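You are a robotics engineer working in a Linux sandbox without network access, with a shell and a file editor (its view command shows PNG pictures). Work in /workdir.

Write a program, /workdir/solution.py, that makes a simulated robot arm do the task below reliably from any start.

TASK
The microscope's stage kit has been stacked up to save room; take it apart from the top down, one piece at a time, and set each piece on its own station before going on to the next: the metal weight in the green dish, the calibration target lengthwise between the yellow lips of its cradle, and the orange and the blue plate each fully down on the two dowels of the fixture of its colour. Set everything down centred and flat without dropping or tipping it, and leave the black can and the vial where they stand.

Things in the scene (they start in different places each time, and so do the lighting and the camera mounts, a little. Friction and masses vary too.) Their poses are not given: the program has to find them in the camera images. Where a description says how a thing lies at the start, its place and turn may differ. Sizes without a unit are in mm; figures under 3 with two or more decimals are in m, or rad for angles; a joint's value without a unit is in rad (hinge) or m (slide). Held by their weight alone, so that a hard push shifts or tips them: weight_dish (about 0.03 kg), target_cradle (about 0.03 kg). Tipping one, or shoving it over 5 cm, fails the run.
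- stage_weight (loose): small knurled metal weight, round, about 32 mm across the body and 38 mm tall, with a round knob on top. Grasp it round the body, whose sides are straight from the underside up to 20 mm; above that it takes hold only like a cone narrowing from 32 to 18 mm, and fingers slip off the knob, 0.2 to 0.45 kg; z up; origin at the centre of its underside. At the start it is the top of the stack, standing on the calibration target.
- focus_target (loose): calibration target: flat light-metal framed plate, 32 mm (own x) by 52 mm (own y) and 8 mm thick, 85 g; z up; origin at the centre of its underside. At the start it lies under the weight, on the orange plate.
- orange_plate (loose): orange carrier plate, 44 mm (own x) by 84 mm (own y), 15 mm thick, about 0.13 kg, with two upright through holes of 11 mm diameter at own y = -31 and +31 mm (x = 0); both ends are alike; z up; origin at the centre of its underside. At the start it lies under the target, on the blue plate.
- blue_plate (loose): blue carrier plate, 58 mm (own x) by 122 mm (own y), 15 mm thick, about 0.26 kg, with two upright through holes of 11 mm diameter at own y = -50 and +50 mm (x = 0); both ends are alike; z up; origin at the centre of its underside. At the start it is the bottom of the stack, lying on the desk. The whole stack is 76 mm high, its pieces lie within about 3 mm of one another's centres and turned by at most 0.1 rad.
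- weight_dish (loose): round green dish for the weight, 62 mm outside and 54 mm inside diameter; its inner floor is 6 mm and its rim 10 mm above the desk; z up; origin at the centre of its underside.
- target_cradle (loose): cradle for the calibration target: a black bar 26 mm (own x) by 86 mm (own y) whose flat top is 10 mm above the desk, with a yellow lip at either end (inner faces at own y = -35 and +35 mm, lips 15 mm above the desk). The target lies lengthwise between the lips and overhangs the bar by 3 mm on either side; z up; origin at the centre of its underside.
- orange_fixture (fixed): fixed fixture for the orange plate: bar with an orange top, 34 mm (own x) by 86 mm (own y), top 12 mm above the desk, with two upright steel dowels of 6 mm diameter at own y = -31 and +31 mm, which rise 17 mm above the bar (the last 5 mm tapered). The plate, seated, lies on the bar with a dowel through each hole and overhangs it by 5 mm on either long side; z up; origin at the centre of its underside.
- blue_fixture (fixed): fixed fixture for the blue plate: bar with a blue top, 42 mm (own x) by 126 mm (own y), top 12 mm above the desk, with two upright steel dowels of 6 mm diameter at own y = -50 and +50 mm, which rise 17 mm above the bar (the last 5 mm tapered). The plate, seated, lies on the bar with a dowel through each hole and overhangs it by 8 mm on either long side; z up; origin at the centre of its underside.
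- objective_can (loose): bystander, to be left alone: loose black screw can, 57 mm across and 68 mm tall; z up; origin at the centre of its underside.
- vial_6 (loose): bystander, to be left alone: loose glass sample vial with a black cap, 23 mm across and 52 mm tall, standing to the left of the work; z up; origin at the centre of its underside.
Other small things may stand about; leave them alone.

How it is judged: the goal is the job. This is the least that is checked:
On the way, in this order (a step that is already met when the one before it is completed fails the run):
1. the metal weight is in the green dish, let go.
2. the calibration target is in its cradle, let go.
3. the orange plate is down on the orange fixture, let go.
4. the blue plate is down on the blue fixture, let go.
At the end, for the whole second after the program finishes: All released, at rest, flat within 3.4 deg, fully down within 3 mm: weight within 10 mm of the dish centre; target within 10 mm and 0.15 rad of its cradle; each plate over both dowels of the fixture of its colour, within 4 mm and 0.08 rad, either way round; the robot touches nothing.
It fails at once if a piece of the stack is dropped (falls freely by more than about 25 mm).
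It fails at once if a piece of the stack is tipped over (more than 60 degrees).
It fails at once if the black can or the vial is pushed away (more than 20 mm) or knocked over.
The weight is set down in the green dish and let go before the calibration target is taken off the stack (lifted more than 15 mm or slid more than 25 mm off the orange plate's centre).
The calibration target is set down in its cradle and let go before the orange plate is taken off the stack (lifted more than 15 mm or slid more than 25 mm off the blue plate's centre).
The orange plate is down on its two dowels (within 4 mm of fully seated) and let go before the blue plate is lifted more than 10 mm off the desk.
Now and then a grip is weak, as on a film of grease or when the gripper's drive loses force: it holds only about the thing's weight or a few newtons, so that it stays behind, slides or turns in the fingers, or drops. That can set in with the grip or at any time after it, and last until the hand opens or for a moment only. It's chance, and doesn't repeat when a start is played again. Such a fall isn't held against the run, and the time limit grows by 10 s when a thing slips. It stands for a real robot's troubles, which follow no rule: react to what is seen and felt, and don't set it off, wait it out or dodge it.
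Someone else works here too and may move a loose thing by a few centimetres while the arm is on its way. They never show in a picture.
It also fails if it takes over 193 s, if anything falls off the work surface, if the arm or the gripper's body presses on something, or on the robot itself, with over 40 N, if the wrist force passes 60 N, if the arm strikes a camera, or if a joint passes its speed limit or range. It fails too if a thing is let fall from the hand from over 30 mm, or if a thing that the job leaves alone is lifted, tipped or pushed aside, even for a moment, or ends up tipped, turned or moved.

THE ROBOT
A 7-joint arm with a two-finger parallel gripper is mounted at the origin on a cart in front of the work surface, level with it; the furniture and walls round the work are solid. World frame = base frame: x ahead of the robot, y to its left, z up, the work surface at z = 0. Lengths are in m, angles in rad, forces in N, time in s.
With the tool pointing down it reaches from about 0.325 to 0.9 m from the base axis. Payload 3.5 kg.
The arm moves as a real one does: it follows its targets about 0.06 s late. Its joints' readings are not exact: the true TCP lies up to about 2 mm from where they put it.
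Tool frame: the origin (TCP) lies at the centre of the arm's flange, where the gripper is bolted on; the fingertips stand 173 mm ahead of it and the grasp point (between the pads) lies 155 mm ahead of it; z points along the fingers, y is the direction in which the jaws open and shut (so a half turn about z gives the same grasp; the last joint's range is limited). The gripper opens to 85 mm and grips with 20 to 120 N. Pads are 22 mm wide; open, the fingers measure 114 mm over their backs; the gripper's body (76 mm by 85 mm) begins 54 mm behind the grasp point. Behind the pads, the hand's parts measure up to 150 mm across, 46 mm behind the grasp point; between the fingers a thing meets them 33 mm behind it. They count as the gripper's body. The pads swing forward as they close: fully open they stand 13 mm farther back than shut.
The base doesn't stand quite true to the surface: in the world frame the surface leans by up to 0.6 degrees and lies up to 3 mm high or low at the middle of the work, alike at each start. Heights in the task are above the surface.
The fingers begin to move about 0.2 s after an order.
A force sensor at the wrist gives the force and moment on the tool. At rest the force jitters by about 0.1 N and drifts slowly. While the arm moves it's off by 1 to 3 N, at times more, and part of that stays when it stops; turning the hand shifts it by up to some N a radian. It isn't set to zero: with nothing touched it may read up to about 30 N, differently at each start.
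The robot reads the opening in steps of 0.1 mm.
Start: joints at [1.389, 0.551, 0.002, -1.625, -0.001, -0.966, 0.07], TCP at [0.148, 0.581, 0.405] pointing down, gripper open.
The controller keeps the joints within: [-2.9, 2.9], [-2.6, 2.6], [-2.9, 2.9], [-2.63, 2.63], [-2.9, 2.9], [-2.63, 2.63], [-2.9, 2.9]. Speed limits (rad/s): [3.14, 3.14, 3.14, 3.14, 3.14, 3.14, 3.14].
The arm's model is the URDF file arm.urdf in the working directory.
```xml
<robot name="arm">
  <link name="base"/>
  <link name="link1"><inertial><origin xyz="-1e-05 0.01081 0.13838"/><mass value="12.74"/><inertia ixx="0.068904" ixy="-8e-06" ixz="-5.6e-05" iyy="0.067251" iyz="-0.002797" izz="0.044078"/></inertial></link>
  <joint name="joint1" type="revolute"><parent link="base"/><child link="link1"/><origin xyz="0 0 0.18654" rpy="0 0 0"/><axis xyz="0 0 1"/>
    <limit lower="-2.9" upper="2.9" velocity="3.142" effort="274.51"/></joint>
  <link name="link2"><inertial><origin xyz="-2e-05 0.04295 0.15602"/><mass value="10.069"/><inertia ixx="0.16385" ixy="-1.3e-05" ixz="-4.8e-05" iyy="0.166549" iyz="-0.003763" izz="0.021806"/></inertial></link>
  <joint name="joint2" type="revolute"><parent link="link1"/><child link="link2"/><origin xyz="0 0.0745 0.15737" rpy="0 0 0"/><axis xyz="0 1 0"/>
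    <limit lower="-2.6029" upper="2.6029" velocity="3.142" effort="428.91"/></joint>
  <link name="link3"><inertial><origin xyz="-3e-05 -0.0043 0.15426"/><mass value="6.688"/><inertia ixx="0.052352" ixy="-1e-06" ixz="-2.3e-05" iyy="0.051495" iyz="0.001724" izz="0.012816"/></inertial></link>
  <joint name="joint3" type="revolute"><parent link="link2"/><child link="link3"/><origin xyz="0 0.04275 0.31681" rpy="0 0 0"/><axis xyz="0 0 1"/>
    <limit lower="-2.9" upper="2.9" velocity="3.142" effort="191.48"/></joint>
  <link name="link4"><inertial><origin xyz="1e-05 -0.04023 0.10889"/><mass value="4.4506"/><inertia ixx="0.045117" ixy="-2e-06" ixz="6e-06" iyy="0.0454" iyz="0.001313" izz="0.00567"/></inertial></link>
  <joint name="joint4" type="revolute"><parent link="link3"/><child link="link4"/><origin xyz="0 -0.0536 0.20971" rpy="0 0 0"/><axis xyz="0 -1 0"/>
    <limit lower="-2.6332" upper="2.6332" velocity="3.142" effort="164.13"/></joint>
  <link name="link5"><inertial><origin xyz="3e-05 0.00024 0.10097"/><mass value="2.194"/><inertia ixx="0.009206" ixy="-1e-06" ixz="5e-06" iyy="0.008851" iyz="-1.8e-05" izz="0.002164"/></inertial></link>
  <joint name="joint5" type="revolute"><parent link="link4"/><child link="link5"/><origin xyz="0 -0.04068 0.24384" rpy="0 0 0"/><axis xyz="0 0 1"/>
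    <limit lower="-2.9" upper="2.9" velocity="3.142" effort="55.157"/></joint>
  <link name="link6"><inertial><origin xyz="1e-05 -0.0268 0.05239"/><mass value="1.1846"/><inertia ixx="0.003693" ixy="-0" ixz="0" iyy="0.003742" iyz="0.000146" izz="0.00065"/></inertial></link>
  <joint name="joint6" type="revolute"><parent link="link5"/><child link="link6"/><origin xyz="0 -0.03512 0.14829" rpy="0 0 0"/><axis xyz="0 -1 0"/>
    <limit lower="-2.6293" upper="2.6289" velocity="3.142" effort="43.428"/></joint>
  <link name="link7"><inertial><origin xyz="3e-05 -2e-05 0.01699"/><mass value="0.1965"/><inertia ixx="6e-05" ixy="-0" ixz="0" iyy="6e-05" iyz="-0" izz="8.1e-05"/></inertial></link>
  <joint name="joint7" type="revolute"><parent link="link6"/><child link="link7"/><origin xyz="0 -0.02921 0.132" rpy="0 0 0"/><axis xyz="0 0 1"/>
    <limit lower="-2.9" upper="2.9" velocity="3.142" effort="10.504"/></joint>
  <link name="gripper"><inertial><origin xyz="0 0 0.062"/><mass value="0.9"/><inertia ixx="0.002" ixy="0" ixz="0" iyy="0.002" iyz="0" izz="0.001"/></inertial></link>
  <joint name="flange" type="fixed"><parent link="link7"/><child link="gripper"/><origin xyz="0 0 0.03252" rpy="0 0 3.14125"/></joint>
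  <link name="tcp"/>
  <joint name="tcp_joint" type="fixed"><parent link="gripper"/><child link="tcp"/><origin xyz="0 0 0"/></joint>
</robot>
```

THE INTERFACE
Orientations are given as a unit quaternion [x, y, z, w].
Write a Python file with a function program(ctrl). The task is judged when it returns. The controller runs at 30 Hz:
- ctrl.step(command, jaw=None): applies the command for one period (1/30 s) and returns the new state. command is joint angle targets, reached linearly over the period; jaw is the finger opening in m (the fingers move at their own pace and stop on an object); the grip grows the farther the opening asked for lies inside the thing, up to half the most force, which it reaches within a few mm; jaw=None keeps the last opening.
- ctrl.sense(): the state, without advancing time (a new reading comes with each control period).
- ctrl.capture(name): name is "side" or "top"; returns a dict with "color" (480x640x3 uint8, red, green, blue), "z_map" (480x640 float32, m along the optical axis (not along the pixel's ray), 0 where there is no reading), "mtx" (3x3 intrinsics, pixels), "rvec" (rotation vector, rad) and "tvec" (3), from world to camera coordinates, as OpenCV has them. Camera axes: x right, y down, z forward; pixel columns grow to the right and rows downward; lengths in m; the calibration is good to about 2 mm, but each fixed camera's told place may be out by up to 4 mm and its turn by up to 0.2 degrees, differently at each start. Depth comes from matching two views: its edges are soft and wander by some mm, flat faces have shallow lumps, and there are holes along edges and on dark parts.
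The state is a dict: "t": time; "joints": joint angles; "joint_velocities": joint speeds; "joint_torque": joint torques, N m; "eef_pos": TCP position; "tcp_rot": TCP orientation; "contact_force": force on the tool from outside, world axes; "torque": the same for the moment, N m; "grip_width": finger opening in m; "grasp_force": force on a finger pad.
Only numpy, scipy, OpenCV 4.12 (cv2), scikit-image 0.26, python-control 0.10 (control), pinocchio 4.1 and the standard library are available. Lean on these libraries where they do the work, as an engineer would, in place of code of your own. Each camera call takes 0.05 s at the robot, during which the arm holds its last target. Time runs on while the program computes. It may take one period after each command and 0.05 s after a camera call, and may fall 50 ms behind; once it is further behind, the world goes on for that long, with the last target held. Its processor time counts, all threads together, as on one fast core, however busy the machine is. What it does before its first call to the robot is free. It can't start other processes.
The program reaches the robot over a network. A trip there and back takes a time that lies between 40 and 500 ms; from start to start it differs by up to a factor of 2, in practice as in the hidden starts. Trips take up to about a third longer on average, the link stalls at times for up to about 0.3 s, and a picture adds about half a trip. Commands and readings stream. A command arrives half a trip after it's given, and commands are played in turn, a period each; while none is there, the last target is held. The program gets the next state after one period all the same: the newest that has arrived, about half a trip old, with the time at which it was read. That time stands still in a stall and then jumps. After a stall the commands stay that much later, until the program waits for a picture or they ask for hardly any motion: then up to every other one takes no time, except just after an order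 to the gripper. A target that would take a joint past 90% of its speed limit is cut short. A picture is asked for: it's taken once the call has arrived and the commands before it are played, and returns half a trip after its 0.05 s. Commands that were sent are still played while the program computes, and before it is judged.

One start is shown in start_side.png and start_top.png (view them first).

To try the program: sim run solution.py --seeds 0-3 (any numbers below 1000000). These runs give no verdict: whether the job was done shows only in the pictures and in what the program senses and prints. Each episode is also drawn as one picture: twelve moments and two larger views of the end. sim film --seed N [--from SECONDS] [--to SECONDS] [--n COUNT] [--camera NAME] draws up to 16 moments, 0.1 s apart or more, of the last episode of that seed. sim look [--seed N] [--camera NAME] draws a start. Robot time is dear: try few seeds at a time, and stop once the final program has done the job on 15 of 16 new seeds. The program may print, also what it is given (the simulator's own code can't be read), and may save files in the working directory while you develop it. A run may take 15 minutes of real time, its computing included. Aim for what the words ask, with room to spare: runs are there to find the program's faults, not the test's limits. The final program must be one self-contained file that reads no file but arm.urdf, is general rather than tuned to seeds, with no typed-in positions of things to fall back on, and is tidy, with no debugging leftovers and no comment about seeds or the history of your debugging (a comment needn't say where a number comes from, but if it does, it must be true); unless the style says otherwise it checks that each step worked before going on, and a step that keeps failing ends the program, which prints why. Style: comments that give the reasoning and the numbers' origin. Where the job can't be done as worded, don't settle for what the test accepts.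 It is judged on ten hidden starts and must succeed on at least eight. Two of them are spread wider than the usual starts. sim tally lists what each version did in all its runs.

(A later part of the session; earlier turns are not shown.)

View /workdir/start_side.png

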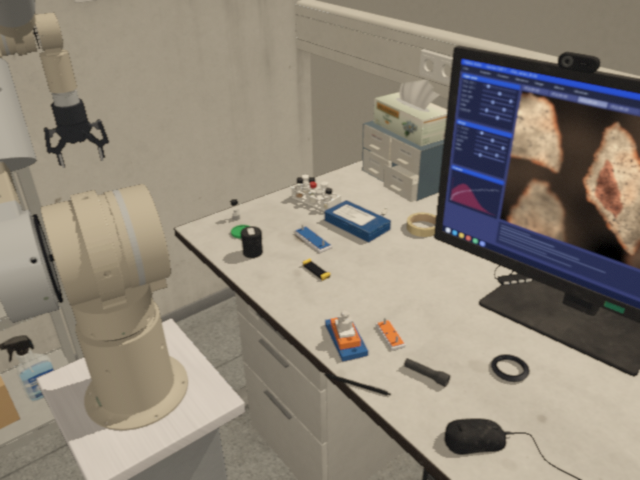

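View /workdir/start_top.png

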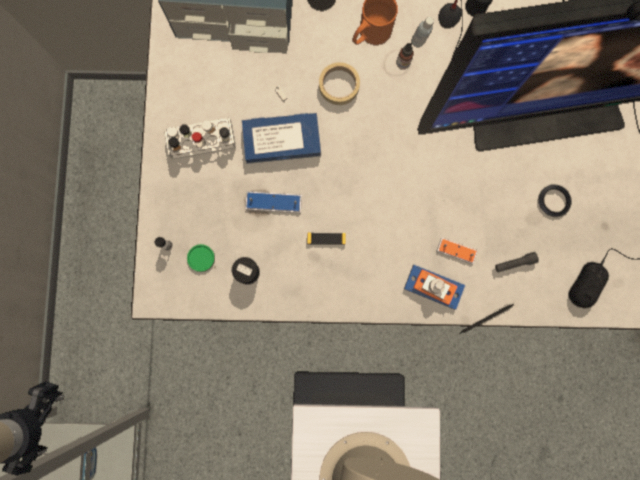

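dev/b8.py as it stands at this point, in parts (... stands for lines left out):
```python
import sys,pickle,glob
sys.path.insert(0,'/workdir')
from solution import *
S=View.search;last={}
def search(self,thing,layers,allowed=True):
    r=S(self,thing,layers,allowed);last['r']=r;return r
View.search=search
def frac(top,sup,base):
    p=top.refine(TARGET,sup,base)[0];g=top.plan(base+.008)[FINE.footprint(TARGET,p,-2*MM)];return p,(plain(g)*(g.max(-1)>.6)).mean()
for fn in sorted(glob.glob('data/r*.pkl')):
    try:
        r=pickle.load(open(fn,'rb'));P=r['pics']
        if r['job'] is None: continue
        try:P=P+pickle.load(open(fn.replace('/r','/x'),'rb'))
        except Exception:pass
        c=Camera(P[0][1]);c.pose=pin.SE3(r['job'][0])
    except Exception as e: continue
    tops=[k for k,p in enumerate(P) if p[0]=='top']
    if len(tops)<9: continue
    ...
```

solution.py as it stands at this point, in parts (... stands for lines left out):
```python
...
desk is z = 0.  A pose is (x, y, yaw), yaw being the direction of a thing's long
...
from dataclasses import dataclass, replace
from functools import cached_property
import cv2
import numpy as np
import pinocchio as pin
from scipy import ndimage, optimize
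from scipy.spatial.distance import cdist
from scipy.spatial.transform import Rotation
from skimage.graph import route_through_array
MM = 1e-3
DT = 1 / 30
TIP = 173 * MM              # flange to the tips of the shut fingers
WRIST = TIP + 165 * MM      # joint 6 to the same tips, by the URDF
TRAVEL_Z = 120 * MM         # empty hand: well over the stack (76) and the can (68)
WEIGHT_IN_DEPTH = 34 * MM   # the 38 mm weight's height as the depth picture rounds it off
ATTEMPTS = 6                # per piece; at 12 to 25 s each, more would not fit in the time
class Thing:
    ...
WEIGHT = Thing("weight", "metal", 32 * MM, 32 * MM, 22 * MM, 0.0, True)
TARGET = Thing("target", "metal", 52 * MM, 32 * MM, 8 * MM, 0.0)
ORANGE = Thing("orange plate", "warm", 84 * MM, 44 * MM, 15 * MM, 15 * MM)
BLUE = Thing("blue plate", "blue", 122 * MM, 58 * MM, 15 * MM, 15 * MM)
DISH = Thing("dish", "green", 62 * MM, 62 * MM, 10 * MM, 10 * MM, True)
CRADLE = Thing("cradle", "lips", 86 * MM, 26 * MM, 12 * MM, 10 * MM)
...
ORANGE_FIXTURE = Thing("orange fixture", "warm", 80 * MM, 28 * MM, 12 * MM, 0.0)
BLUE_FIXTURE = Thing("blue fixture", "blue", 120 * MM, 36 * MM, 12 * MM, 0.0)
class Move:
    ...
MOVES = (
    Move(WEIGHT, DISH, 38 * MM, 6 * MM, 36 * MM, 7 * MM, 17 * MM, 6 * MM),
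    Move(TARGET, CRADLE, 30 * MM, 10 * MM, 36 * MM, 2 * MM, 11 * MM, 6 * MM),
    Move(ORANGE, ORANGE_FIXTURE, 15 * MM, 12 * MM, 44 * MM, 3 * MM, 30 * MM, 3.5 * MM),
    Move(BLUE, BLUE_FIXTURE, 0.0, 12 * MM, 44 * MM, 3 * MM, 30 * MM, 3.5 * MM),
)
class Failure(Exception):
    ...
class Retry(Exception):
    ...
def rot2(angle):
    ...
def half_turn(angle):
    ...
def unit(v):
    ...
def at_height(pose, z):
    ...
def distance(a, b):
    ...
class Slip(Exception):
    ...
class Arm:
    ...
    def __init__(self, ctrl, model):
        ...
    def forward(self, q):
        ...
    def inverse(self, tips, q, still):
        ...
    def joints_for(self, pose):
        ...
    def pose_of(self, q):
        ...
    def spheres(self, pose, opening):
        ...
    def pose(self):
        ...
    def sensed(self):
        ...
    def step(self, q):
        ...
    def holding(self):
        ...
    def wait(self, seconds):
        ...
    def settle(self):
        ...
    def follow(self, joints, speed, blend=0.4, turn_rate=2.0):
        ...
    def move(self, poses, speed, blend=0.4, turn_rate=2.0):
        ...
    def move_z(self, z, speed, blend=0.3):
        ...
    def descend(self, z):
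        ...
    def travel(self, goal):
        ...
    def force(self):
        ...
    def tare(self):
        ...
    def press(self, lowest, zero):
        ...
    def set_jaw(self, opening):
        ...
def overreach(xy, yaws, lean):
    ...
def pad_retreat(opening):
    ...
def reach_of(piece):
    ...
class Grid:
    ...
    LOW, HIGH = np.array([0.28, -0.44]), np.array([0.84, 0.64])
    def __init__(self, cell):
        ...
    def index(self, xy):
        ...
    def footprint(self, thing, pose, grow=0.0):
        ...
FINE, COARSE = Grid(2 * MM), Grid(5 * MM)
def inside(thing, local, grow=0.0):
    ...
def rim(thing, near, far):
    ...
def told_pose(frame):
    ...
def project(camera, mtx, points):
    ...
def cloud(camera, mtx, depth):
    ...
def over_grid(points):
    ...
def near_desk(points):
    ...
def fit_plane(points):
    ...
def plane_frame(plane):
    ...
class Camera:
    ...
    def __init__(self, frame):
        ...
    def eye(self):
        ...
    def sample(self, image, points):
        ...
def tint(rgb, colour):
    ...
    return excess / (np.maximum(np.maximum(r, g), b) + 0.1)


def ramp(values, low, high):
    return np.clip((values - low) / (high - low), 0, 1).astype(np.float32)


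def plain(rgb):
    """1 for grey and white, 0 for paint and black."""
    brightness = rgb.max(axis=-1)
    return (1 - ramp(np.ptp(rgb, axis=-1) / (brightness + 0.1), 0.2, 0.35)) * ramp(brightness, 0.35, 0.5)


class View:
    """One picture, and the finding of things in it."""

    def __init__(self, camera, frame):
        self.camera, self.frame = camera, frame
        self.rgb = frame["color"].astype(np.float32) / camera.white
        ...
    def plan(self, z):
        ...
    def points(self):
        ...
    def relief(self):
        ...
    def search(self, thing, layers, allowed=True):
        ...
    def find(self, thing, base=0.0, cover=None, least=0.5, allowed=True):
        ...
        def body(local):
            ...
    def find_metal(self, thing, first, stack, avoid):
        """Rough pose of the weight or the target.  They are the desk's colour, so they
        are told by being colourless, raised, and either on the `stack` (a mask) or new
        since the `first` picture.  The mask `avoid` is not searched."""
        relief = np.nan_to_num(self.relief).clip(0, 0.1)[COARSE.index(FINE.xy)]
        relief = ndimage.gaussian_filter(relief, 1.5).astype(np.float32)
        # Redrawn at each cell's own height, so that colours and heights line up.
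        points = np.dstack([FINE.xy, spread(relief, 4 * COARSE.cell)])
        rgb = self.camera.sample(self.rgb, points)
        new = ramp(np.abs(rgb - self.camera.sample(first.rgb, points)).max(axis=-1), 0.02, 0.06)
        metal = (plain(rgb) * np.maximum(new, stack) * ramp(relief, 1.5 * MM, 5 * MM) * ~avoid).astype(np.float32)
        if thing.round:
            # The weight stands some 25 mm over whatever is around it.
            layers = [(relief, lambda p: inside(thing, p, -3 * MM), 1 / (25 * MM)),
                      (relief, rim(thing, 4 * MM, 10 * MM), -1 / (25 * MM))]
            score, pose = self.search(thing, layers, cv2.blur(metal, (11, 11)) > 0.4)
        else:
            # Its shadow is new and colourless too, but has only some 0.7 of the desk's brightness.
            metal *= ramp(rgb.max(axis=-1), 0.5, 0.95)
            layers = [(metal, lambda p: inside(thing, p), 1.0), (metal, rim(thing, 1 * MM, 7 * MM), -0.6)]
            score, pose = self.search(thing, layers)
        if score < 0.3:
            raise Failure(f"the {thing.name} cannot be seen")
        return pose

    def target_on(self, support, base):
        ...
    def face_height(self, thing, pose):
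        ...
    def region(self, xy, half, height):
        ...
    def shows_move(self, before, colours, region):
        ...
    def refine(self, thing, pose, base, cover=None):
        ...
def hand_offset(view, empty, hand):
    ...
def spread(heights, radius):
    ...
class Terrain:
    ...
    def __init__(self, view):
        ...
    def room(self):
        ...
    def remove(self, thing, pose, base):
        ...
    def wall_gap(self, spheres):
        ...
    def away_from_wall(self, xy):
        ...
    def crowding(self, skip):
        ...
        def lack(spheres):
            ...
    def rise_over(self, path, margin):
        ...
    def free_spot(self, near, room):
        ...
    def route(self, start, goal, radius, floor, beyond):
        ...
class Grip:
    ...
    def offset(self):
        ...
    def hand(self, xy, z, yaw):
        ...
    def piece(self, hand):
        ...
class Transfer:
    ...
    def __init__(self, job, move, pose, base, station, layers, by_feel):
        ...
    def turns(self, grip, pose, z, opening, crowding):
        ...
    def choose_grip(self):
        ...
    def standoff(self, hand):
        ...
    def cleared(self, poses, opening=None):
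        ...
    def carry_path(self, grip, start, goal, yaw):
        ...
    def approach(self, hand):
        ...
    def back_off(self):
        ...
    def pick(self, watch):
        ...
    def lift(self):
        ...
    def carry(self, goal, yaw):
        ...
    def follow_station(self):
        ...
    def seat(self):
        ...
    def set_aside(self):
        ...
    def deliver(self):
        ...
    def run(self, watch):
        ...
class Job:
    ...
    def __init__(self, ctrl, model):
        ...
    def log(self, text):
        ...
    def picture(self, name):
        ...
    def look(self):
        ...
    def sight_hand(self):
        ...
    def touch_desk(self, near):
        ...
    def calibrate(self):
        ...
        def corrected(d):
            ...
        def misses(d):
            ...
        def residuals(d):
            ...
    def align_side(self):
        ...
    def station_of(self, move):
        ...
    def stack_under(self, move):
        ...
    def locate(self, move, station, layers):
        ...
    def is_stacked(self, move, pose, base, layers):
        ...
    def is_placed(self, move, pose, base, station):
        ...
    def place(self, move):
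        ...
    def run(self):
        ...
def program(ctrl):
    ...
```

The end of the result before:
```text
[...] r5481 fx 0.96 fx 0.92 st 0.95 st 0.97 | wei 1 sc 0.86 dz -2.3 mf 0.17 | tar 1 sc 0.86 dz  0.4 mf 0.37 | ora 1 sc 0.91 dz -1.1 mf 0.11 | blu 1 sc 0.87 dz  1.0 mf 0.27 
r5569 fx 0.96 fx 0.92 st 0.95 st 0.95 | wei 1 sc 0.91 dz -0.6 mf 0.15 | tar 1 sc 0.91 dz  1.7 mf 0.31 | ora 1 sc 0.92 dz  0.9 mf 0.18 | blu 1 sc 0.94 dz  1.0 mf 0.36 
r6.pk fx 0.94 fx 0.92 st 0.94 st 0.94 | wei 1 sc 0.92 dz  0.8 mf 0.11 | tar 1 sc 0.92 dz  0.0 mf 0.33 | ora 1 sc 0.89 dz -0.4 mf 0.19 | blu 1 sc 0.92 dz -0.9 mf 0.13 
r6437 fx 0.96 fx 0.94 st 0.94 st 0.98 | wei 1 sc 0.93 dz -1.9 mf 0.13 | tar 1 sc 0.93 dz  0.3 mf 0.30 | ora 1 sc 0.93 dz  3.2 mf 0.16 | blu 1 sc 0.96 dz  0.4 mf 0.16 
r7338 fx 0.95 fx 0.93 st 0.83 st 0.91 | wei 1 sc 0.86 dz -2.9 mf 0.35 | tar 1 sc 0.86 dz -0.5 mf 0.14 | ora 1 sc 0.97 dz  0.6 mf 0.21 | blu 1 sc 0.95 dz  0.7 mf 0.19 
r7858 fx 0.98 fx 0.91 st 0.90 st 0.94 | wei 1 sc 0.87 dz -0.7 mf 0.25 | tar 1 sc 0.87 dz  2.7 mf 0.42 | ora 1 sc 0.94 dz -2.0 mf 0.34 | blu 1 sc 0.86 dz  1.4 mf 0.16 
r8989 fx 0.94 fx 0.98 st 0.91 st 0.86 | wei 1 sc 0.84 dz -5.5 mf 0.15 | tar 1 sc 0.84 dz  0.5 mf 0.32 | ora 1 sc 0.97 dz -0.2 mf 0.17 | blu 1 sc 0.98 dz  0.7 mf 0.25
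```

```bash
cd /workdir && md5sum solution.py; sim run solution.py --seeds 3000; sim run solution.py --seeds 4000-4003
```

```text
49dbb726e9ed058fec6faf7b8c201cb3  solution.py
seed 3000: ran (110.67 s, 7.53 s of it while the program computed)
  peaks (forces smoothed over 0.04 s; joint_speed as a share of its limit): {'wrist_N': 22.68, 'joint_speed': 0.65}; upsets: ['weight_dish was moved 17 mm at 4.6 s']
  printed:
      22.9 s  camera fitted to the hand within 0.3 mm
      41.7 s  the weight is in place, 1.6 mm off centre
      46.6 s  target: the grip gave way
      67.8 s  the target is in place, 0.5 mm off centre
      87.7 s  the orange plate is in place, 0.9 mm off centre
     108.4 s  the blue plate is in place, 0.6 mm off centre
     108.4 s  the weight is in place, 1.6 mm off centre
     108.4 s  the target is in place, 0.4 mm off centre
     108.4 s  the orange plate is in place, 1.0 mm off centre
     108.4 s  done
seed 3000 drawn, picture: /workdir/pics/film_64_3000.png
1 run
seed 4000: ran (99.62 s, 7.88 s of it while the program computed)
  peaks (forces smoothed over 0.04 s; joint_speed as a share of its limit): {'wrist_N': 26.77, 'joint_speed': 0.65}; upsets: ['weight_dish was moved 28 mm at 2.9 s']
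  printed:
      20.9 s  camera fitted to the hand within 0.3 mm
      36.8 s  the weight is in place, 1.2 mm off centre
      50.2 s  the target is in place, 0.3 mm off centre
      55.3 s  orange plate: the grip gave way
      78.3 s  the orange plate is in place, 0.6 mm off centre
      97.3 s  the blue plate is in place, 1.0 mm off centre
      97.3 s  the weight is in place, 1.2 mm off centre
      97.3 s  the target is in place, 0.3 mm off centre
      97.3 s  the orange plate is in place, 0.6 mm off centre
      97.3 s  done
seed 4001: ran (106.0 s, 7.27 s of it while the program computed)
  peaks (forces smoothed over 0.04 s; joint_speed as a share of its limit): {'wrist_N': 23.56, 'joint_speed': 0.64}
  printed:
      19.6 s  camera fitted to the hand within 0.2 mm
      38.8 s  the weight is in place, 1.3 mm off centre
      53.4 s  the target is in place, 0.7 mm off centre
      72.9 s  the orange plate is in place, 1.1 mm off centre
      77.3 s  blue plate: the grip gave way
     103.6 s  the blue plate is in place, 0.3 mm off centre
     103.6 s  the weight is in place, 1.2 mm off centre
     103.6 s  the target is in place, 0.6 mm off centre
     103.6 s  the orange plate is in place, 1.0 mm off centre
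     103.6 s  done
seed 4002: ran (97.57 s, 7.28 s of it while the program computed)
  peaks (forces smoothed over 0.04 s; joint_speed as a share of its limit): {'wrist_N': 25.31, 'joint_speed': 0.65}; upsets: ['weight_dish was moved 17 mm at 4.6 s']
  printed:
      21.1 s  camera fitted to the hand within 0.3 mm
      44.9 s  the weight is in place, 1.4 mm off centre
      59.6 s  the target is in place, 1.1 mm off centre
      77.5 s  the orange plate is in place, 0.4 mm off centre
      95.2 s  the blue plate is in place, 0.9 mm off centre
      95.2 s  the weight is in place, 1.4 mm off centre
      95.2 s  the target is in place, 1.0 mm off centre
      95.2 s  the orange plate is in place, 0.4 mm off centre
      95.2 s  done
seed 4003: ran (99.78 s, 7.58 s of it while the program computed)
  peaks (forces smoothed over 0.04 s; joint_speed as a share of its limit): {'wrist_N': 23.65, 'joint_speed': 0.64}
  printed:
      19.4 s  camera fitted to the hand within 0.3 mm
      36.3 s  the weight is in place, 1.5 mm off centre
      50.2 s  the target is in place, 0.5 mm off centre
      55.2 s  orange plate: the grip gave way
      80.1 s  the orange plate is in place, 0.4 mm off centre
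      97.5 s  the blue plate is in place, 0.4 mm off centre
      97.5 s  the weight is in place, 1.5 mm off centre
      97.5 s  the target is in place, 0.5 mm off centre
      97.5 s  the orange plate is in place, 0.5 mm off centre
      97.5 s  done
seed 4000 drawn, picture: /workdir/pics/film_68_4000.png
seed 4001 drawn, picture: /workdir/pics/film_68_4001.png
seed 4002 drawn, picture: /workdir/pics/film_68_4002.png
seed 4003 drawn, picture: /workdir/pics/film_68_4003.png
4 run
```

```bash
cd /workdir && sim run solution.py --seeds 4004-4007
```

```text
seed 4004: ran (98.63 s, 7.03 s of it while the program computed)
  peaks (forces smoothed over 0.04 s; joint_speed as a share of its limit): {'wrist_N': 23.36, 'joint_speed': 0.65}; upsets: ['weight_dish was moved 32 mm at 1.4 s']
  printed:
      21.0 s  camera fitted to the hand within 0.3 mm
      41.4 s  the weight is in place, 1.9 mm off centre
      58.0 s  the target is in place, 0.3 mm off centre
      77.4 s  the orange plate is in place, 0.3 mm off centre
      96.3 s  the blue plate is in place, 0.2 mm off centre
      96.3 s  the weight is in place, 1.9 mm off centre
      96.3 s  the target is in place, 0.3 mm off centre
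      96.3 s  the orange plate is in place, 0.3 mm off centre
      96.3 s  done
seed 4005: ran (89.26 s, 6.85 s of it while the program computed)
  peaks (forces smoothed over 0.04 s; joint_speed as a share of its limit): {'wrist_N': 24.58, 'joint_speed': 0.65}
  printed:
      20.0 s  camera fitted to the hand within 0.3 mm
      36.4 s  the weight is in place, 1.7 mm off centre
      52.2 s  the target is in place, 0.3 mm off centre
      69.6 s  the orange plate is in place, 1.2 mm off centre
      86.9 s  the blue plate is in place, 1.0 mm off centre
      86.9 s  the weight is in place, 1.8 mm off centre
      86.9 s  the target is in place, 0.3 mm off centre
      86.9 s  the orange plate is in place, 1.2 mm off centre
      86.9 s  done
seed 4006: ran (87.57 s, 7.34 s of it while the program computed)
  peaks (forces smoothed over 0.04 s; joint_speed as a share of its limit): {'wrist_N': 29.07, 'joint_speed': 0.64}
  printed:
      20.7 s  camera fitted to the hand within 0.3 mm
      36.4 s  the weight is in place, 0.9 mm off centre
      50.1 s  the target is in place, 0.3 mm off centre
      67.7 s  the orange plate is in place, 0.4 mm off centre
      85.2 s  the blue plate is in place, 0.2 mm off centre
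      85.2 s  the weight is in place, 0.8 mm off centre
      85.2 s  the target is in place, 0.4 mm off centre
      85.2 s  the orange plate is in place, 0.4 mm off centre
      85.2 s  done
seed 4007: ran (112.47 s, 7.83 s of it while the program computed)
  peaks (forces smoothed over 0.04 s; joint_speed as a share of its limit): {'wrist_N': 21.15, 'joint_speed': 0.64}; upsets: ['weight_dish was moved 26 mm at 3.2 s']
  printed:
      19.9 s  camera fitted to the hand within 0.4 mm
      26.1 s  weight: the grip gave way
      48.7 s  the weight is in place, 0.5 mm off centre
      62.4 s  the target is in place, 0.9 mm off centre
      67.2 s  orange plate: the grip gave way
      93.2 s  the orange plate is in place, 0.4 mm off centre
     110.1 s  the blue plate is in place, 0.9 mm off centre
     110.1 s  the weight is in place, 0.5 mm off centre
     110.1 s  the target is in place, 1.0 mm off centre
     110.1 s  the orange plate is in place, 0.4 mm off centre
     110.1 s  done
seed 4004 drawn, picture: /workdir/pics/film_72_4004.png
seed 4005 drawn, picture: /workdir/pics/film_72_4005.png
seed 4006 drawn, picture: /workdir/pics/film_72_4006.png
seed 4007 drawn, picture: /workdir/pics/film_72_4007.png
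4 run
```

```bash
cd /workdir && sim run solution.py --seeds 4008-4011
```

```text
seed 4008: ran (98.32 s, 6.7 s of it while the program computed)
  peaks (forces smoothed over 0.04 s; joint_speed as a share of its limit): {'wrist_N': 19.89, 'joint_speed': 0.64}; upsets: ['weight_dish was moved 23 mm at 2.1 s']
  printed:
      21.2 s  camera fitted to the hand within 0.3 mm
      40.2 s  the weight is in place, 0.3 mm off centre
      55.5 s  the target is in place, 0.3 mm off centre
      75.6 s  the orange plate is in place, 1.3 mm off centre
      96.0 s  the blue plate is in place, 0.4 mm off centre
      96.0 s  the weight is in place, 0.3 mm off centre
      96.0 s  the target is in place, 0.3 mm off centre
      96.0 s  the orange plate is in place, 1.3 mm off centre
      96.0 s  done
seed 4009: ran (98.42 s, 8.07 s of it while the program computed)
  peaks (forces smoothed over 0.04 s; joint_speed as a share of its limit): {'wrist_N': 20.04, 'joint_speed': 0.65}
  printed:
      18.7 s  camera fitted to the hand within 0.2 mm
      33.7 s  the weight is in place, 1.3 mm off centre
      40.1 s  target: the grip gave way
      62.4 s  the target is in place, 0.5 mm off centre
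      78.4 s  the orange plate is in place, 0.8 mm off centre
      96.1 s  the blue plate is in place, 0.2 mm off centre
      96.1 s  the weight is in place, 1.3 mm off centre
      96.1 s  the target is in place, 0.5 mm off centre
      96.1 s  the orange plate is in place, 0.8 mm off centre
      96.1 s  done
seed 4010: ran (123.15 s, 8.07 s of it while the program computed)
  peaks (forces smoothed over 0.04 s; joint_speed as a share of its limit): {'wrist_N': 28.98, 'joint_speed': 0.64}; upsets: ['weight_dish was moved 19 mm at 3.4 s']
  printed:
      21.5 s  camera fitted to the hand within 0.2 mm
      27.7 s  weight: the grip gave way
      41.3 s  weight: the grip gave way
      66.0 s  the weight is in place, 0.8 mm off centre
      82.2 s  the target is in place, 0.2 mm off centre
     102.3 s  the orange plate is in place, 0.3 mm off centre
     120.7 s  the blue plate is in place, 0.3 mm off centre
     120.7 s  the weight is in place, 0.9 mm off centre
     120.7 s  the target is in place, 0.2 mm off centre
     120.7 s  the orange plate is in place, 0.3 mm off centre
     120.7 s  done
seed 4011: ran (91.05 s, 6.78 s of it while the program computed)
  peaks (forces smoothed over 0.04 s; joint_speed as a share of its limit): {'wrist_N': 20.25, 'joint_speed': 0.65}; upsets: ['weight_dish was moved 21 mm at 2.9 s']
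  printed:
      20.7 s  camera fitted to the hand within 0.2 mm
      36.8 s  the weight is in place, 1.8 mm off centre
      52.5 s  the target is in place, 0.5 mm off centre
      71.5 s  the orange plate is in place, 0.1 mm off centre
      88.7 s  the blue plate is in place, 0.6 mm off centre
      88.7 s  the weight is in place, 1.7 mm off centre
      88.7 s  the target is in place, 0.5 mm off centre
      88.7 s  the orange plate is in place, 0.1 mm off centre
      88.7 s  done
seed 4008 drawn, picture: /workdir/pics/film_76_4008.png
seed 4009 drawn, picture: /workdir/pics/film_76_4009.png
seed 4010 drawn, picture: /workdir/pics/film_76_4010.png
seed 4011 drawn, picture: /workdir/pics/film_76_4011.png
4 run
```

```bash
cd /workdir && sim run solution.py --seeds 4012-4015
```

```text
seed 4012: ran (126.65 s, 8.32 s of it while the program computed)
  peaks (forces smoothed over 0.04 s; joint_speed as a share of its limit): {'wrist_N': 20.53, 'joint_speed': 0.64}
  printed:
      19.9 s  camera fitted to the hand within 0.2 mm
      40.8 s  the weight is in place, 0.6 mm off centre
      46.8 s  target: the grip gave way
      71.7 s  the target is in place, 1.1 mm off centre
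      91.8 s  the orange plate is in place, 0.5 mm off centre
      96.1 s  blue plate: the grip gave way
     124.3 s  the blue plate is in place, 0.5 mm off centre
     124.3 s  the weight is in place, 0.7 mm off centre
     124.3 s  the target is in place, 1.1 mm off centre
     124.3 s  the orange plate is in place, 0.5 mm off centre
     124.3 s  done
seed 4013: ran (88.68 s, 7.12 s of it while the program computed)
  peaks (forces smoothed over 0.04 s; joint_speed as a share of its limit): {'wrist_N': 30.9, 'joint_speed': 0.64}
  printed:
      20.5 s  camera fitted to the hand within 0.4 mm
      37.0 s  the weight is in place, 0.6 mm off centre
      49.9 s  the target is in place, 0.8 mm off centre
      68.5 s  the orange plate is in place, 0.5 mm off centre
      86.3 s  the blue plate is in place, 0.7 mm off centre
      86.3 s  the weight is in place, 0.6 mm off centre
      86.3 s  the target is in place, 0.7 mm off centre
      86.3 s  the orange plate is in place, 0.5 mm off centre
      86.3 s  done
seed 4014: ran (110.64 s, 7.29 s of it while the program computed)
  peaks (forces smoothed over 0.04 s; joint_speed as a share of its limit): {'wrist_N': 22.91, 'joint_speed': 0.64}; upsets: ['weight_dish was moved 34 mm at 4.6 s']
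  printed:
      22.3 s  camera fitted to the hand within 0.3 mm
      41.6 s  the weight is in place, 0.2 mm off centre
      58.9 s  the target is in place, 1.3 mm off centre
      78.7 s  the orange plate is in place, 0.8 mm off centre
      83.1 s  blue plate: the grip gave way
     108.3 s  the blue plate is in place, 0.5 mm off centre
     108.3 s  the weight is in place, 0.2 mm off centre
     108.3 s  the target is in place, 1.2 mm off centre
     108.3 s  the orange plate is in place, 0.8 mm off centre
     108.3 s  done
seed 4015: ran (87.12 s, 6.72 s of it while the program computed)
  peaks (forces smoothed over 0.04 s; joint_speed as a share of its limit): {'wrist_N': 14.95, 'joint_speed': 0.65}
  printed:
      18.2 s  camera fitted to the hand within 0.2 mm
      37.2 s  the weight is in place, 1.2 mm off centre
      50.2 s  the target is in place, 0.8 mm off centre
      67.3 s  the orange plate is in place, 0.9 mm off centre
      77.7 s  blue plate: the grip gave way over its station
      84.7 s  the blue plate is in place, 0.5 mm off centre
      84.7 s  the weight is in place, 1.1 mm off centre
      84.7 s  the target is in place, 0.7 mm off centre
      84.7 s  the orange plate is in place, 0.9 mm off centre
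      84.7 s  done
seed 4012 drawn, picture: /workdir/pics/film_80_4012.png
seed 4013 drawn, picture: /workdir/pics/film_80_4013.png
seed 4014 drawn, picture: /workdir/pics/film_80_4014.png
seed 4015 drawn, picture: /workdir/pics/film_80_4015.png
4 run
```

```bash
cd /workdir && python - <<'E'
import cv2,glob,numpy as np
T=[]
for s in range(4000,4016):
    im=cv2.imread(sorted(glob.glob(f'pics/film_*_{s}.png'))[-1])[800:1000,120:480]
    im=cv2.resize(im,None,fx=2,fy=2,interpolation=cv2.INTER_CUBIC);cv2.putText(im,str(s),(5,25),0,.8,(0,0,255),2);T.append(im)
for k in (0,1): cv2.imwrite(f'dev/end{k}.png',np.vstack([np.hstack(T[8*k+i:8*k+i+2]) for i in range(0,8,2)]))
E
sim tally | tail -25; md5sum solution.py; grep -n "print\|seed\|open(" solution.py; python -m pyflakes solution.py 2>&1 | head
```

View /workdir/dev/end0.png

View /workdir/dev/end1.png

```text
versions 1-9: 38 runs
version 10, dev/cur.py: 1 runs, on seeds 2; peak wrist force 29 N, highest fall 0 mm, largest shift of a thing to be left alone 0 mm
version 11, dev/cur.py: 1 runs, on seeds 6; peak wrist force 17 N, highest fall 0 mm, largest shift of a thing to be left alone 0 mm
version 12, dev/cur.py: 1 runs, on seeds 6; peak wrist force 24 N, highest fall 0 mm, largest shift of a thing to be left alone 0 mm
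version 13, solution.py: 4 runs, on seeds 1000-1003; peak wrist force 57 N, highest fall 0 mm, largest shift of a thing to be left alone 0 mm
version 14, dev/cur.py: 1 runs, on seeds 1001; peak wrist force 58 N, highest fall 0 mm, largest shift of a thing to be left alone 0 mm
version 15, solution.py: 1 runs, on seeds 1001; peak wrist force 26 N, highest fall 3 mm, largest shift of a thing to be left alone 0 mm
version 16, solution.py: 8 runs, on seeds 2000-2007; peak wrist force 28 N, highest fall 0 mm, largest shift of a thing to be left alone 0 mm
version 17, dev/cur.py: 2 runs, on seeds 2004,2007; peak wrist force 27 N, highest fall 0 mm, largest shift of a thing to be left alone 0 mm
version 18, solution.py: 1 runs, on seeds 2007; peak wrist force 18 N, highest fall 0 mm, largest shift of a thing to be left alone 0 mm
version 19, solution.py: 4 runs, on seeds 3000-3003; peak wrist force 27 N, highest fall 0 mm, largest shift of a thing to be left alone 0 mm
version 20, dev/cur.py: 1 runs, on seeds 3000; peak wrist force 22 N, highest fall 0 mm, largest shift of a thing to be left alone 0 mm
version 21, solution.py as it stands: 17 runs, on seeds 3000,4000-4015; peak wrist force 31 N, highest fall 0 mm, largest shift of a thing to be left alone 0 mm
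49dbb726e9ed058fec6faf7b8c201cb3  solution.py
362:    def footprint(self, thing, pose, grow=0.0):
562:        rgb = self.plan(base + TARGET.top)[FINE.footprint(TARGET, pose, -2 * MM)]
569:        return np.nanmedian(self.relief[COARSE.footprint(thing, pose, -7 * MM)])
697:        own = COARSE.footprint(thing, pose, 15 * MM)
799:        own = COARSE.footprint(self.piece, pose, 8 * MM)
802:                own |= COARSE.footprint(thing, where, 15 * MM)
804:        self.crowding_at_station = self.terrain.crowding(own | COARSE.footprint(move.station, station, 15 * MM))
1087:        print(f"{self.arm.state['t']:6.1f} s  {text}")
1207:        elsewhere = ~np.any([FINE.footprint(*fixture) for fixture in self.fixtures.items()], axis=0)
1228:            stack = FINE.footprint(ORANGE, layers[0][1], -3 * MM) if layers else nowhere
1230:            avoid = FINE.footprint(other, self.placed[other], 12 * MM) if other in self.placed else nowhere
1317:        print(f"stopped: {reason}")
```

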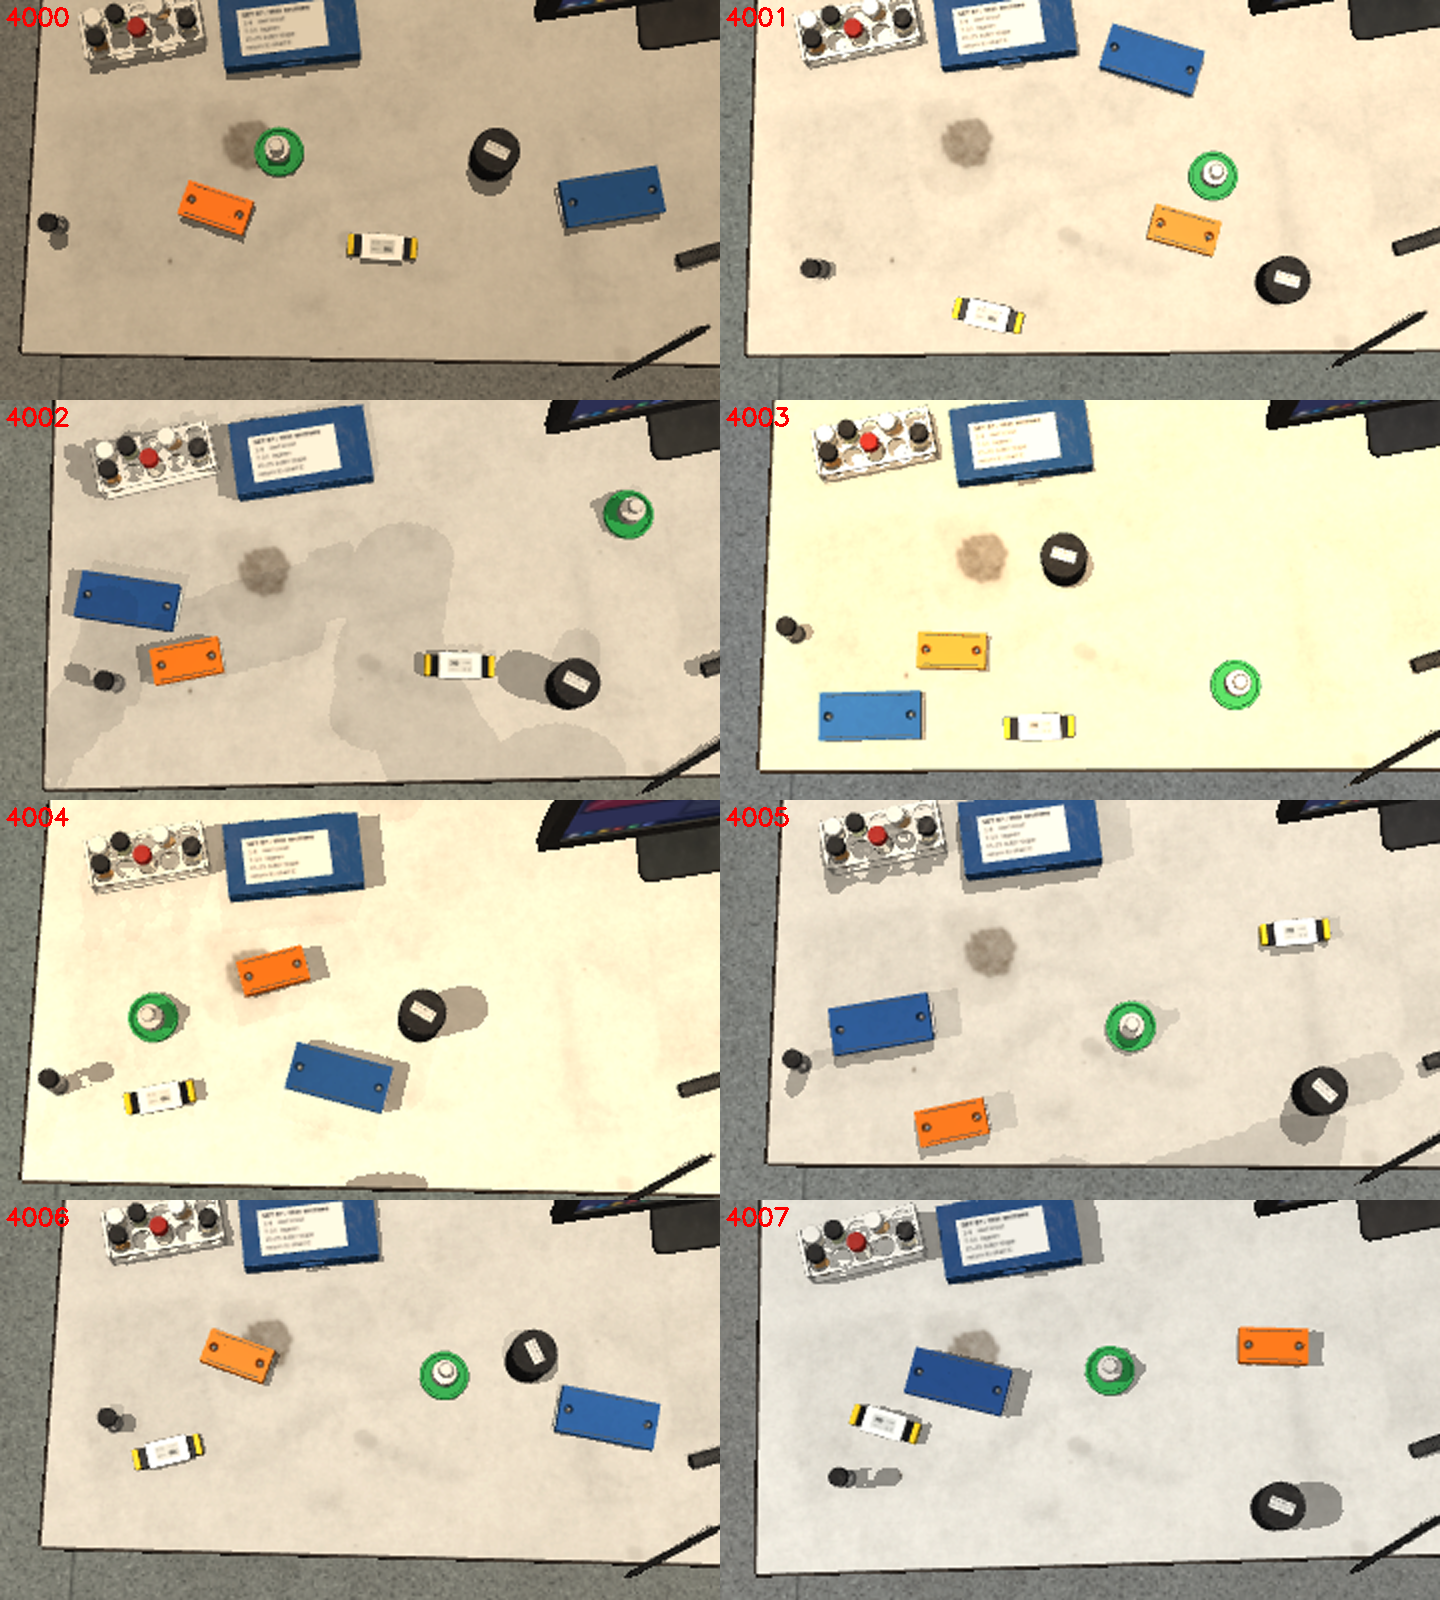

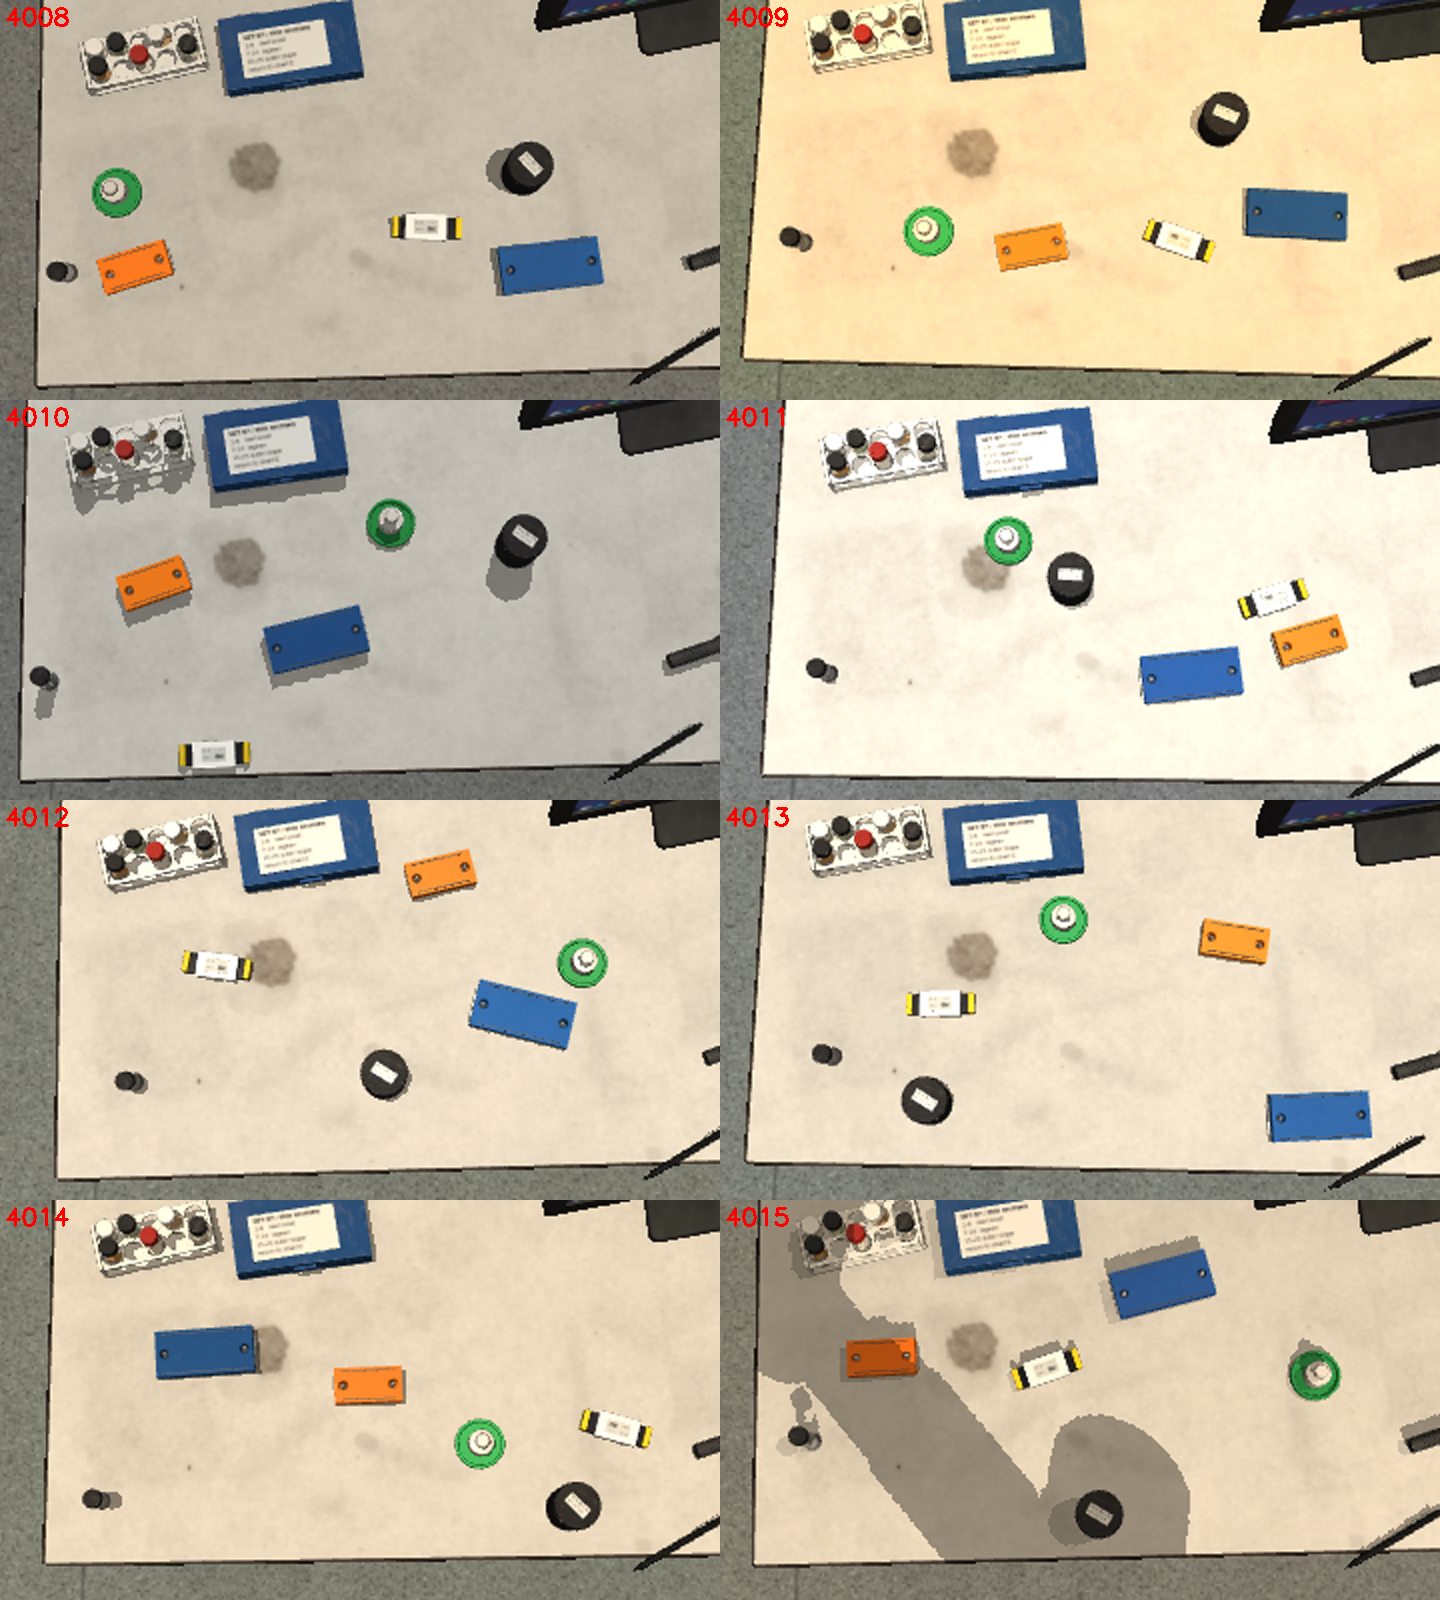

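```bash
cd /workdir && cat > dev/c1.py <<'E'
import sys,pickle,glob
sys.path.insert(0,'/workdir')
from solution import *
from multiprocessing import Pool
def one(fn):
    out=[]
    try:
        r=pickle.load(open(fn,'rb'));P=r['pics']
        c=Camera(P[0][1]);c.pose=pin.SE3(r['job'][0])
    except Exception as e: return out
    tops=[k for k,p in enumerate(P) if p[0]=='top']
    if len(tops)<9: return out
    o0=View(c,P[0][1]).find(ORANGE,15*MM,cover=TARGET)
    for k in tops[8:11]:
        top=View(c,P[k][1])
        try:
            d=top.find(DISH,cover=WEIGHT);cr=top.find(CRADLE,cover=TARGET)
            o=top.find(ORANGE,15*MM,cover=TARGET,allowed=np.linalg.norm(FINE.xy-o0[:2],axis=-1)<.02)
        except Failure: continue
        if distance(top.find_metal(WEIGHT,View(c,P[0][1]),FINE.footprint(ORANGE,o),np.zeros(FINE.shape,bool)),d)>.02: continue
        for name,sup,base in(('stack',o,.03),('cradle',cr,.01)):
            there=top.face_height(TARGET,sup)>base+.004 and plain(top.plan(base+.008))[FINE.footprint(TARGET,sup,-4*MM)].mean()>.95
            u=project(c.pose,c.mtx,np.r_[sup[:2],base]);yy,xx=np.indices((480,640))
            for mode,shade in(('lit',np.ones((480,640))),('shade',np.full((480,640),.57)),('halfx',np.where(xx>u[0],.57,1)),('halfy',np.where(yy>u[1],.57,1))):
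                t=View(c,P[k][1]);f=View(c,P[0][1]);t.rgb*=shade[...,None];f.rgb*=shade[...,None]
                p=t.target_on(sup,base);ref=top.refine(TARGET,sup,base)[0]
                res='none' if p is None else 'ok' if distance(p,ref)<.002 and abs(half_turn(p[2]-ref[2]))<.06 else 'off'
                b='-'
                if there:
                    try:
                        q=t.refine(TARGET,t.find_metal(TARGET,f,FINE.footprint(ORANGE,o,-3*MM),FINE.footprint(WEIGHT,d,12*MM)),base)[0]
                        b='ok' if distance(q,ref)<.002 and abs(half_turn(q[2]-ref[2]))<.06 else 'off'
                    except Failure:b='unseen'
                out.append((name,'there' if there else 'absent',mode,'direct '+res,'blind '+b))
    return out
if __name__=='__main__':
    from collections import Counter
    with Pool() as p:R=sum(p.map(one,sorted(glob.glob('data/r*.pkl'))),[])
    for k,v in sorted(Counter(R).items()):print(v,*k)
E
export OMP_NUM_THREADS=1 OPENBLAS_NUM_THREADS=1; python dev/c1.py
python - <<'E'
import cv2,numpy as np,glob
im=cv2.imread('looks/100.png');print(im.shape)
E
```

```text
20 cradle absent halfx direct none blind -
20 cradle absent halfy direct none blind -
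20 cradle absent lit direct none blind -
20 cradle absent shade direct none blind -
4 cradle there halfx direct none blind off
8 cradle there halfx direct ok blind off
3 cradle there halfx direct ok blind ok
3 cradle there halfy direct none blind ok
12 cradle there halfy direct ok blind ok
15 cradle there lit direct ok blind ok
4 cradle there shade direct none blind ok
7 cradle there shade direct none blind unseen
3 cradle there shade direct ok blind ok
1 cradle there shade direct ok blind unseen
19 stack absent halfx direct none blind -
19 stack absent halfy direct none blind -
19 stack absent lit direct none blind -
19 stack absent shade direct none blind -
4 stack there halfx direct none blind ok
2 stack there halfx direct ok blind off
10 stack there halfx direct ok blind ok
2 stack there halfy direct none blind off
4 stack there halfy direct none blind ok
1 stack there halfy direct ok blind off
9 stack there halfy direct ok blind ok
16 stack there lit direct ok blind ok
4 stack there shade direct none blind ok
9 stack there shade direct none blind unseen
3 stack there shade direct ok blind ok
(480, 640, 3)
```

```bash
cd /workdir && cp solution.py dev/v21.py && python - <<'E'
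s=open('solution.py').read()
def rep(a,b):
    global s
    assert s.count(a)==1,a
    s=s.replace(a,b)
rep('''        rgb = self.camera.sample(self.rgb, points)
        new = ramp(np.abs(rgb - self.camera.sample(first.rgb, points)).max(axis=-1), 0.02, 0.06)
        metal = (plain(rgb) * np.maximum''','''        rgb, before = self.camera.sample(self.rgb, points), self.camera.sample(first.rgb, points)
        new = ramp(np.abs(rgb - before).max(axis=-1), 0.02, 0.06)
        if not thing.round:
            # The target's shadow is new and colourless too, but it is darker than what was there.
            new *= ramp(rgb[..., 2] / (before[..., 2] + 1e-3), 0.75, 0.95)
        brightness = rgb.max(axis=-1)
        plain = (1 - ramp(np.ptp(rgb, axis=-1) / (brightness + 0.1), 0.2, 0.35)) * ramp(brightness, 0.35, 0.5)
        metal = (plain * np.maximum''')
rep('''            # Its shadow is new and colourless too, but has only some 0.7 of the desk's brightness.
            metal *= ramp(rgb.max(axis=-1), 0.5, 0.95)
''','')
rep('''def plain(rgb):
    """1 for grey and white, 0 for paint and black."""
    brightness = rgb.max(axis=-1)
    return (1 - ramp(np.ptp(rgb, axis=-1) / (brightness + 0.1), 0.2, 0.35)) * ramp(brightness, 0.35, 0.5)


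''','')
rep('''        rgb = self.plan(base + TARGET.top)[FINE.footprint(TARGET, pose, -2 * MM)]
        # Of the desk's brightness the lit black bar has up to 0.5, the shaded target 0.8.
        light = plain(rgb) * (rgb.max(axis=-1) > 0.6)
        return pose if distance(pose, support) < 7 * MM and light.mean() > 0.9 else None
''','''        # Both supports are dark in blue light.  They are compared with the target just
        # beyond its ends, since the parked arm's shadow can take 40 % off everything.
        along, across = np.moveaxis(np.abs((FINE.xy - pose[:2]) @ rot2(pose[2])), -1, 0)
        dark = np.percentile(self.plan(base)[(np.abs(along - 31 * MM) < 3 * MM) & (across < 10 * MM), 2], 30)
        within = self.plan(base + TARGET.top)[FINE.footprint(TARGET, pose, -2 * MM), 2]
        return pose if distance(pose, support) < 7 * MM and np.mean(within > 1.6 * dark) > 0.9 else None
''')
open('solution.py','w').write(s)
s=open('dev/c1.py').read()
s=s.replace("from multiprocessing","from v21 import plain\nfrom multiprocessing")
open('dev/c1.py','w').write(s)
E
export OMP_NUM_THREADS=1 OPENBLAS_NUM_THREADS=1; python dev/c1.py
python - <<'E'
s=open('dev/b8.py').read()
import re
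s=re.sub(r"def frac.*?\nfor fn","""def frac(top,sup,base):
    pose=top.refine(TARGET,sup,base)[0]
    along, across = np.moveaxis(np.abs((FINE.xy - pose[:2]) @ rot2(pose[2])), -1, 0)
    dark = np.percentile(top.plan(base)[(np.abs(along - 31 * MM) < 3 * MM) & (across < 10 * MM), 2], 30)
    w=top.plan(base + TARGET.top)[FINE.footprint(TARGET, pose, -2 * MM), 2]
    return pose,np.percentile(w,10)/dark
for fn""",s,flags=re.S).replace("fo>.9","fo>1.6")
open('dev/b8.py','w').write(s)
E
python dev/b8.py > dev/o.txt; awk '{printf "%.1f\n%.1f\n", $4,$6}' dev/o.txt | sort -n | uniq -c | tr '\n' ';'; echo; awk '$10<0.75 || $12>3' dev/o.txt
```

```text
20 cradle absent halfx direct none blind -
20 cradle absent halfy direct none blind -
20 cradle absent lit direct none blind -
20 cradle absent shade direct none blind -
15 cradle there halfx direct ok blind ok
15 cradle there halfy direct ok blind ok
15 cradle there lit direct ok blind ok
15 cradle there shade direct ok blind ok
19 stack absent halfx direct none blind -
19 stack absent halfy direct none blind -
19 stack absent lit direct none blind -
19 stack absent shade direct none blind -
16 stack there halfx direct ok blind ok
16 stack there halfy direct ok blind ok
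16 stack there lit direct ok blind ok
16 stack there shade direct ok blind ok
     38 -1.0;      6 0.9;     39 1.0;      2 1.1;      1 1.2;      1 1.9;      1 2.0;      1 2.1;      4 2.2;      7 2.4;      4 2.5;      5 2.6;      4 2.7;      6 2.8;      5 2.9;      2 3.0;      2 3.1;      4 3.2;      2 3.3;      1 3.4;      4 3.5;      4 3.6;      1 3.7;      2 4.1;      1 4.2;      5 4.5;      2 4.6;      1 4.7;      1 4.8;      1 5.3;      2 5.5;      1 6.1;      1 6.3;      1 6.4;
r3219 15 stack 1.005 cradle 0.980 | blind score 0.59 off 39.3 turn -0.01
r3219 18 stack 1.037 cradle 0.991 | blind score 0.55 off 42.0 turn -0.06
r3219 22 stack 0.981 cradle 0.975 | blind score 0.70 off 76.3 turn 0.14
r3219 26 stack 1.015 cradle 2.629 | blind score 0.83 off 3.2 turn 0.01
r3219 29 stack -1.000 cradle 2.672 | blind score 0.84 off 3.2 turn 0.02
r3219 32 stack -1.000 cradle 2.645 | blind score 0.83 off 3.2 turn 0.02
r3219 35 stack -1.000 cradle 2.676 | blind score 0.84 off 3.3 turn 0.02
r3219 38 stack -1.000 cradle 2.673 | blind score 0.82 off 3.3 turn 0.01
r5569 15 stack 0.985 cradle 0.961 | blind score 0.83 off 210.2 turn 0.96
r5569 18 stack 0.987 cradle 0.933 | blind score 0.84 off 213.5 turn 0.80
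```

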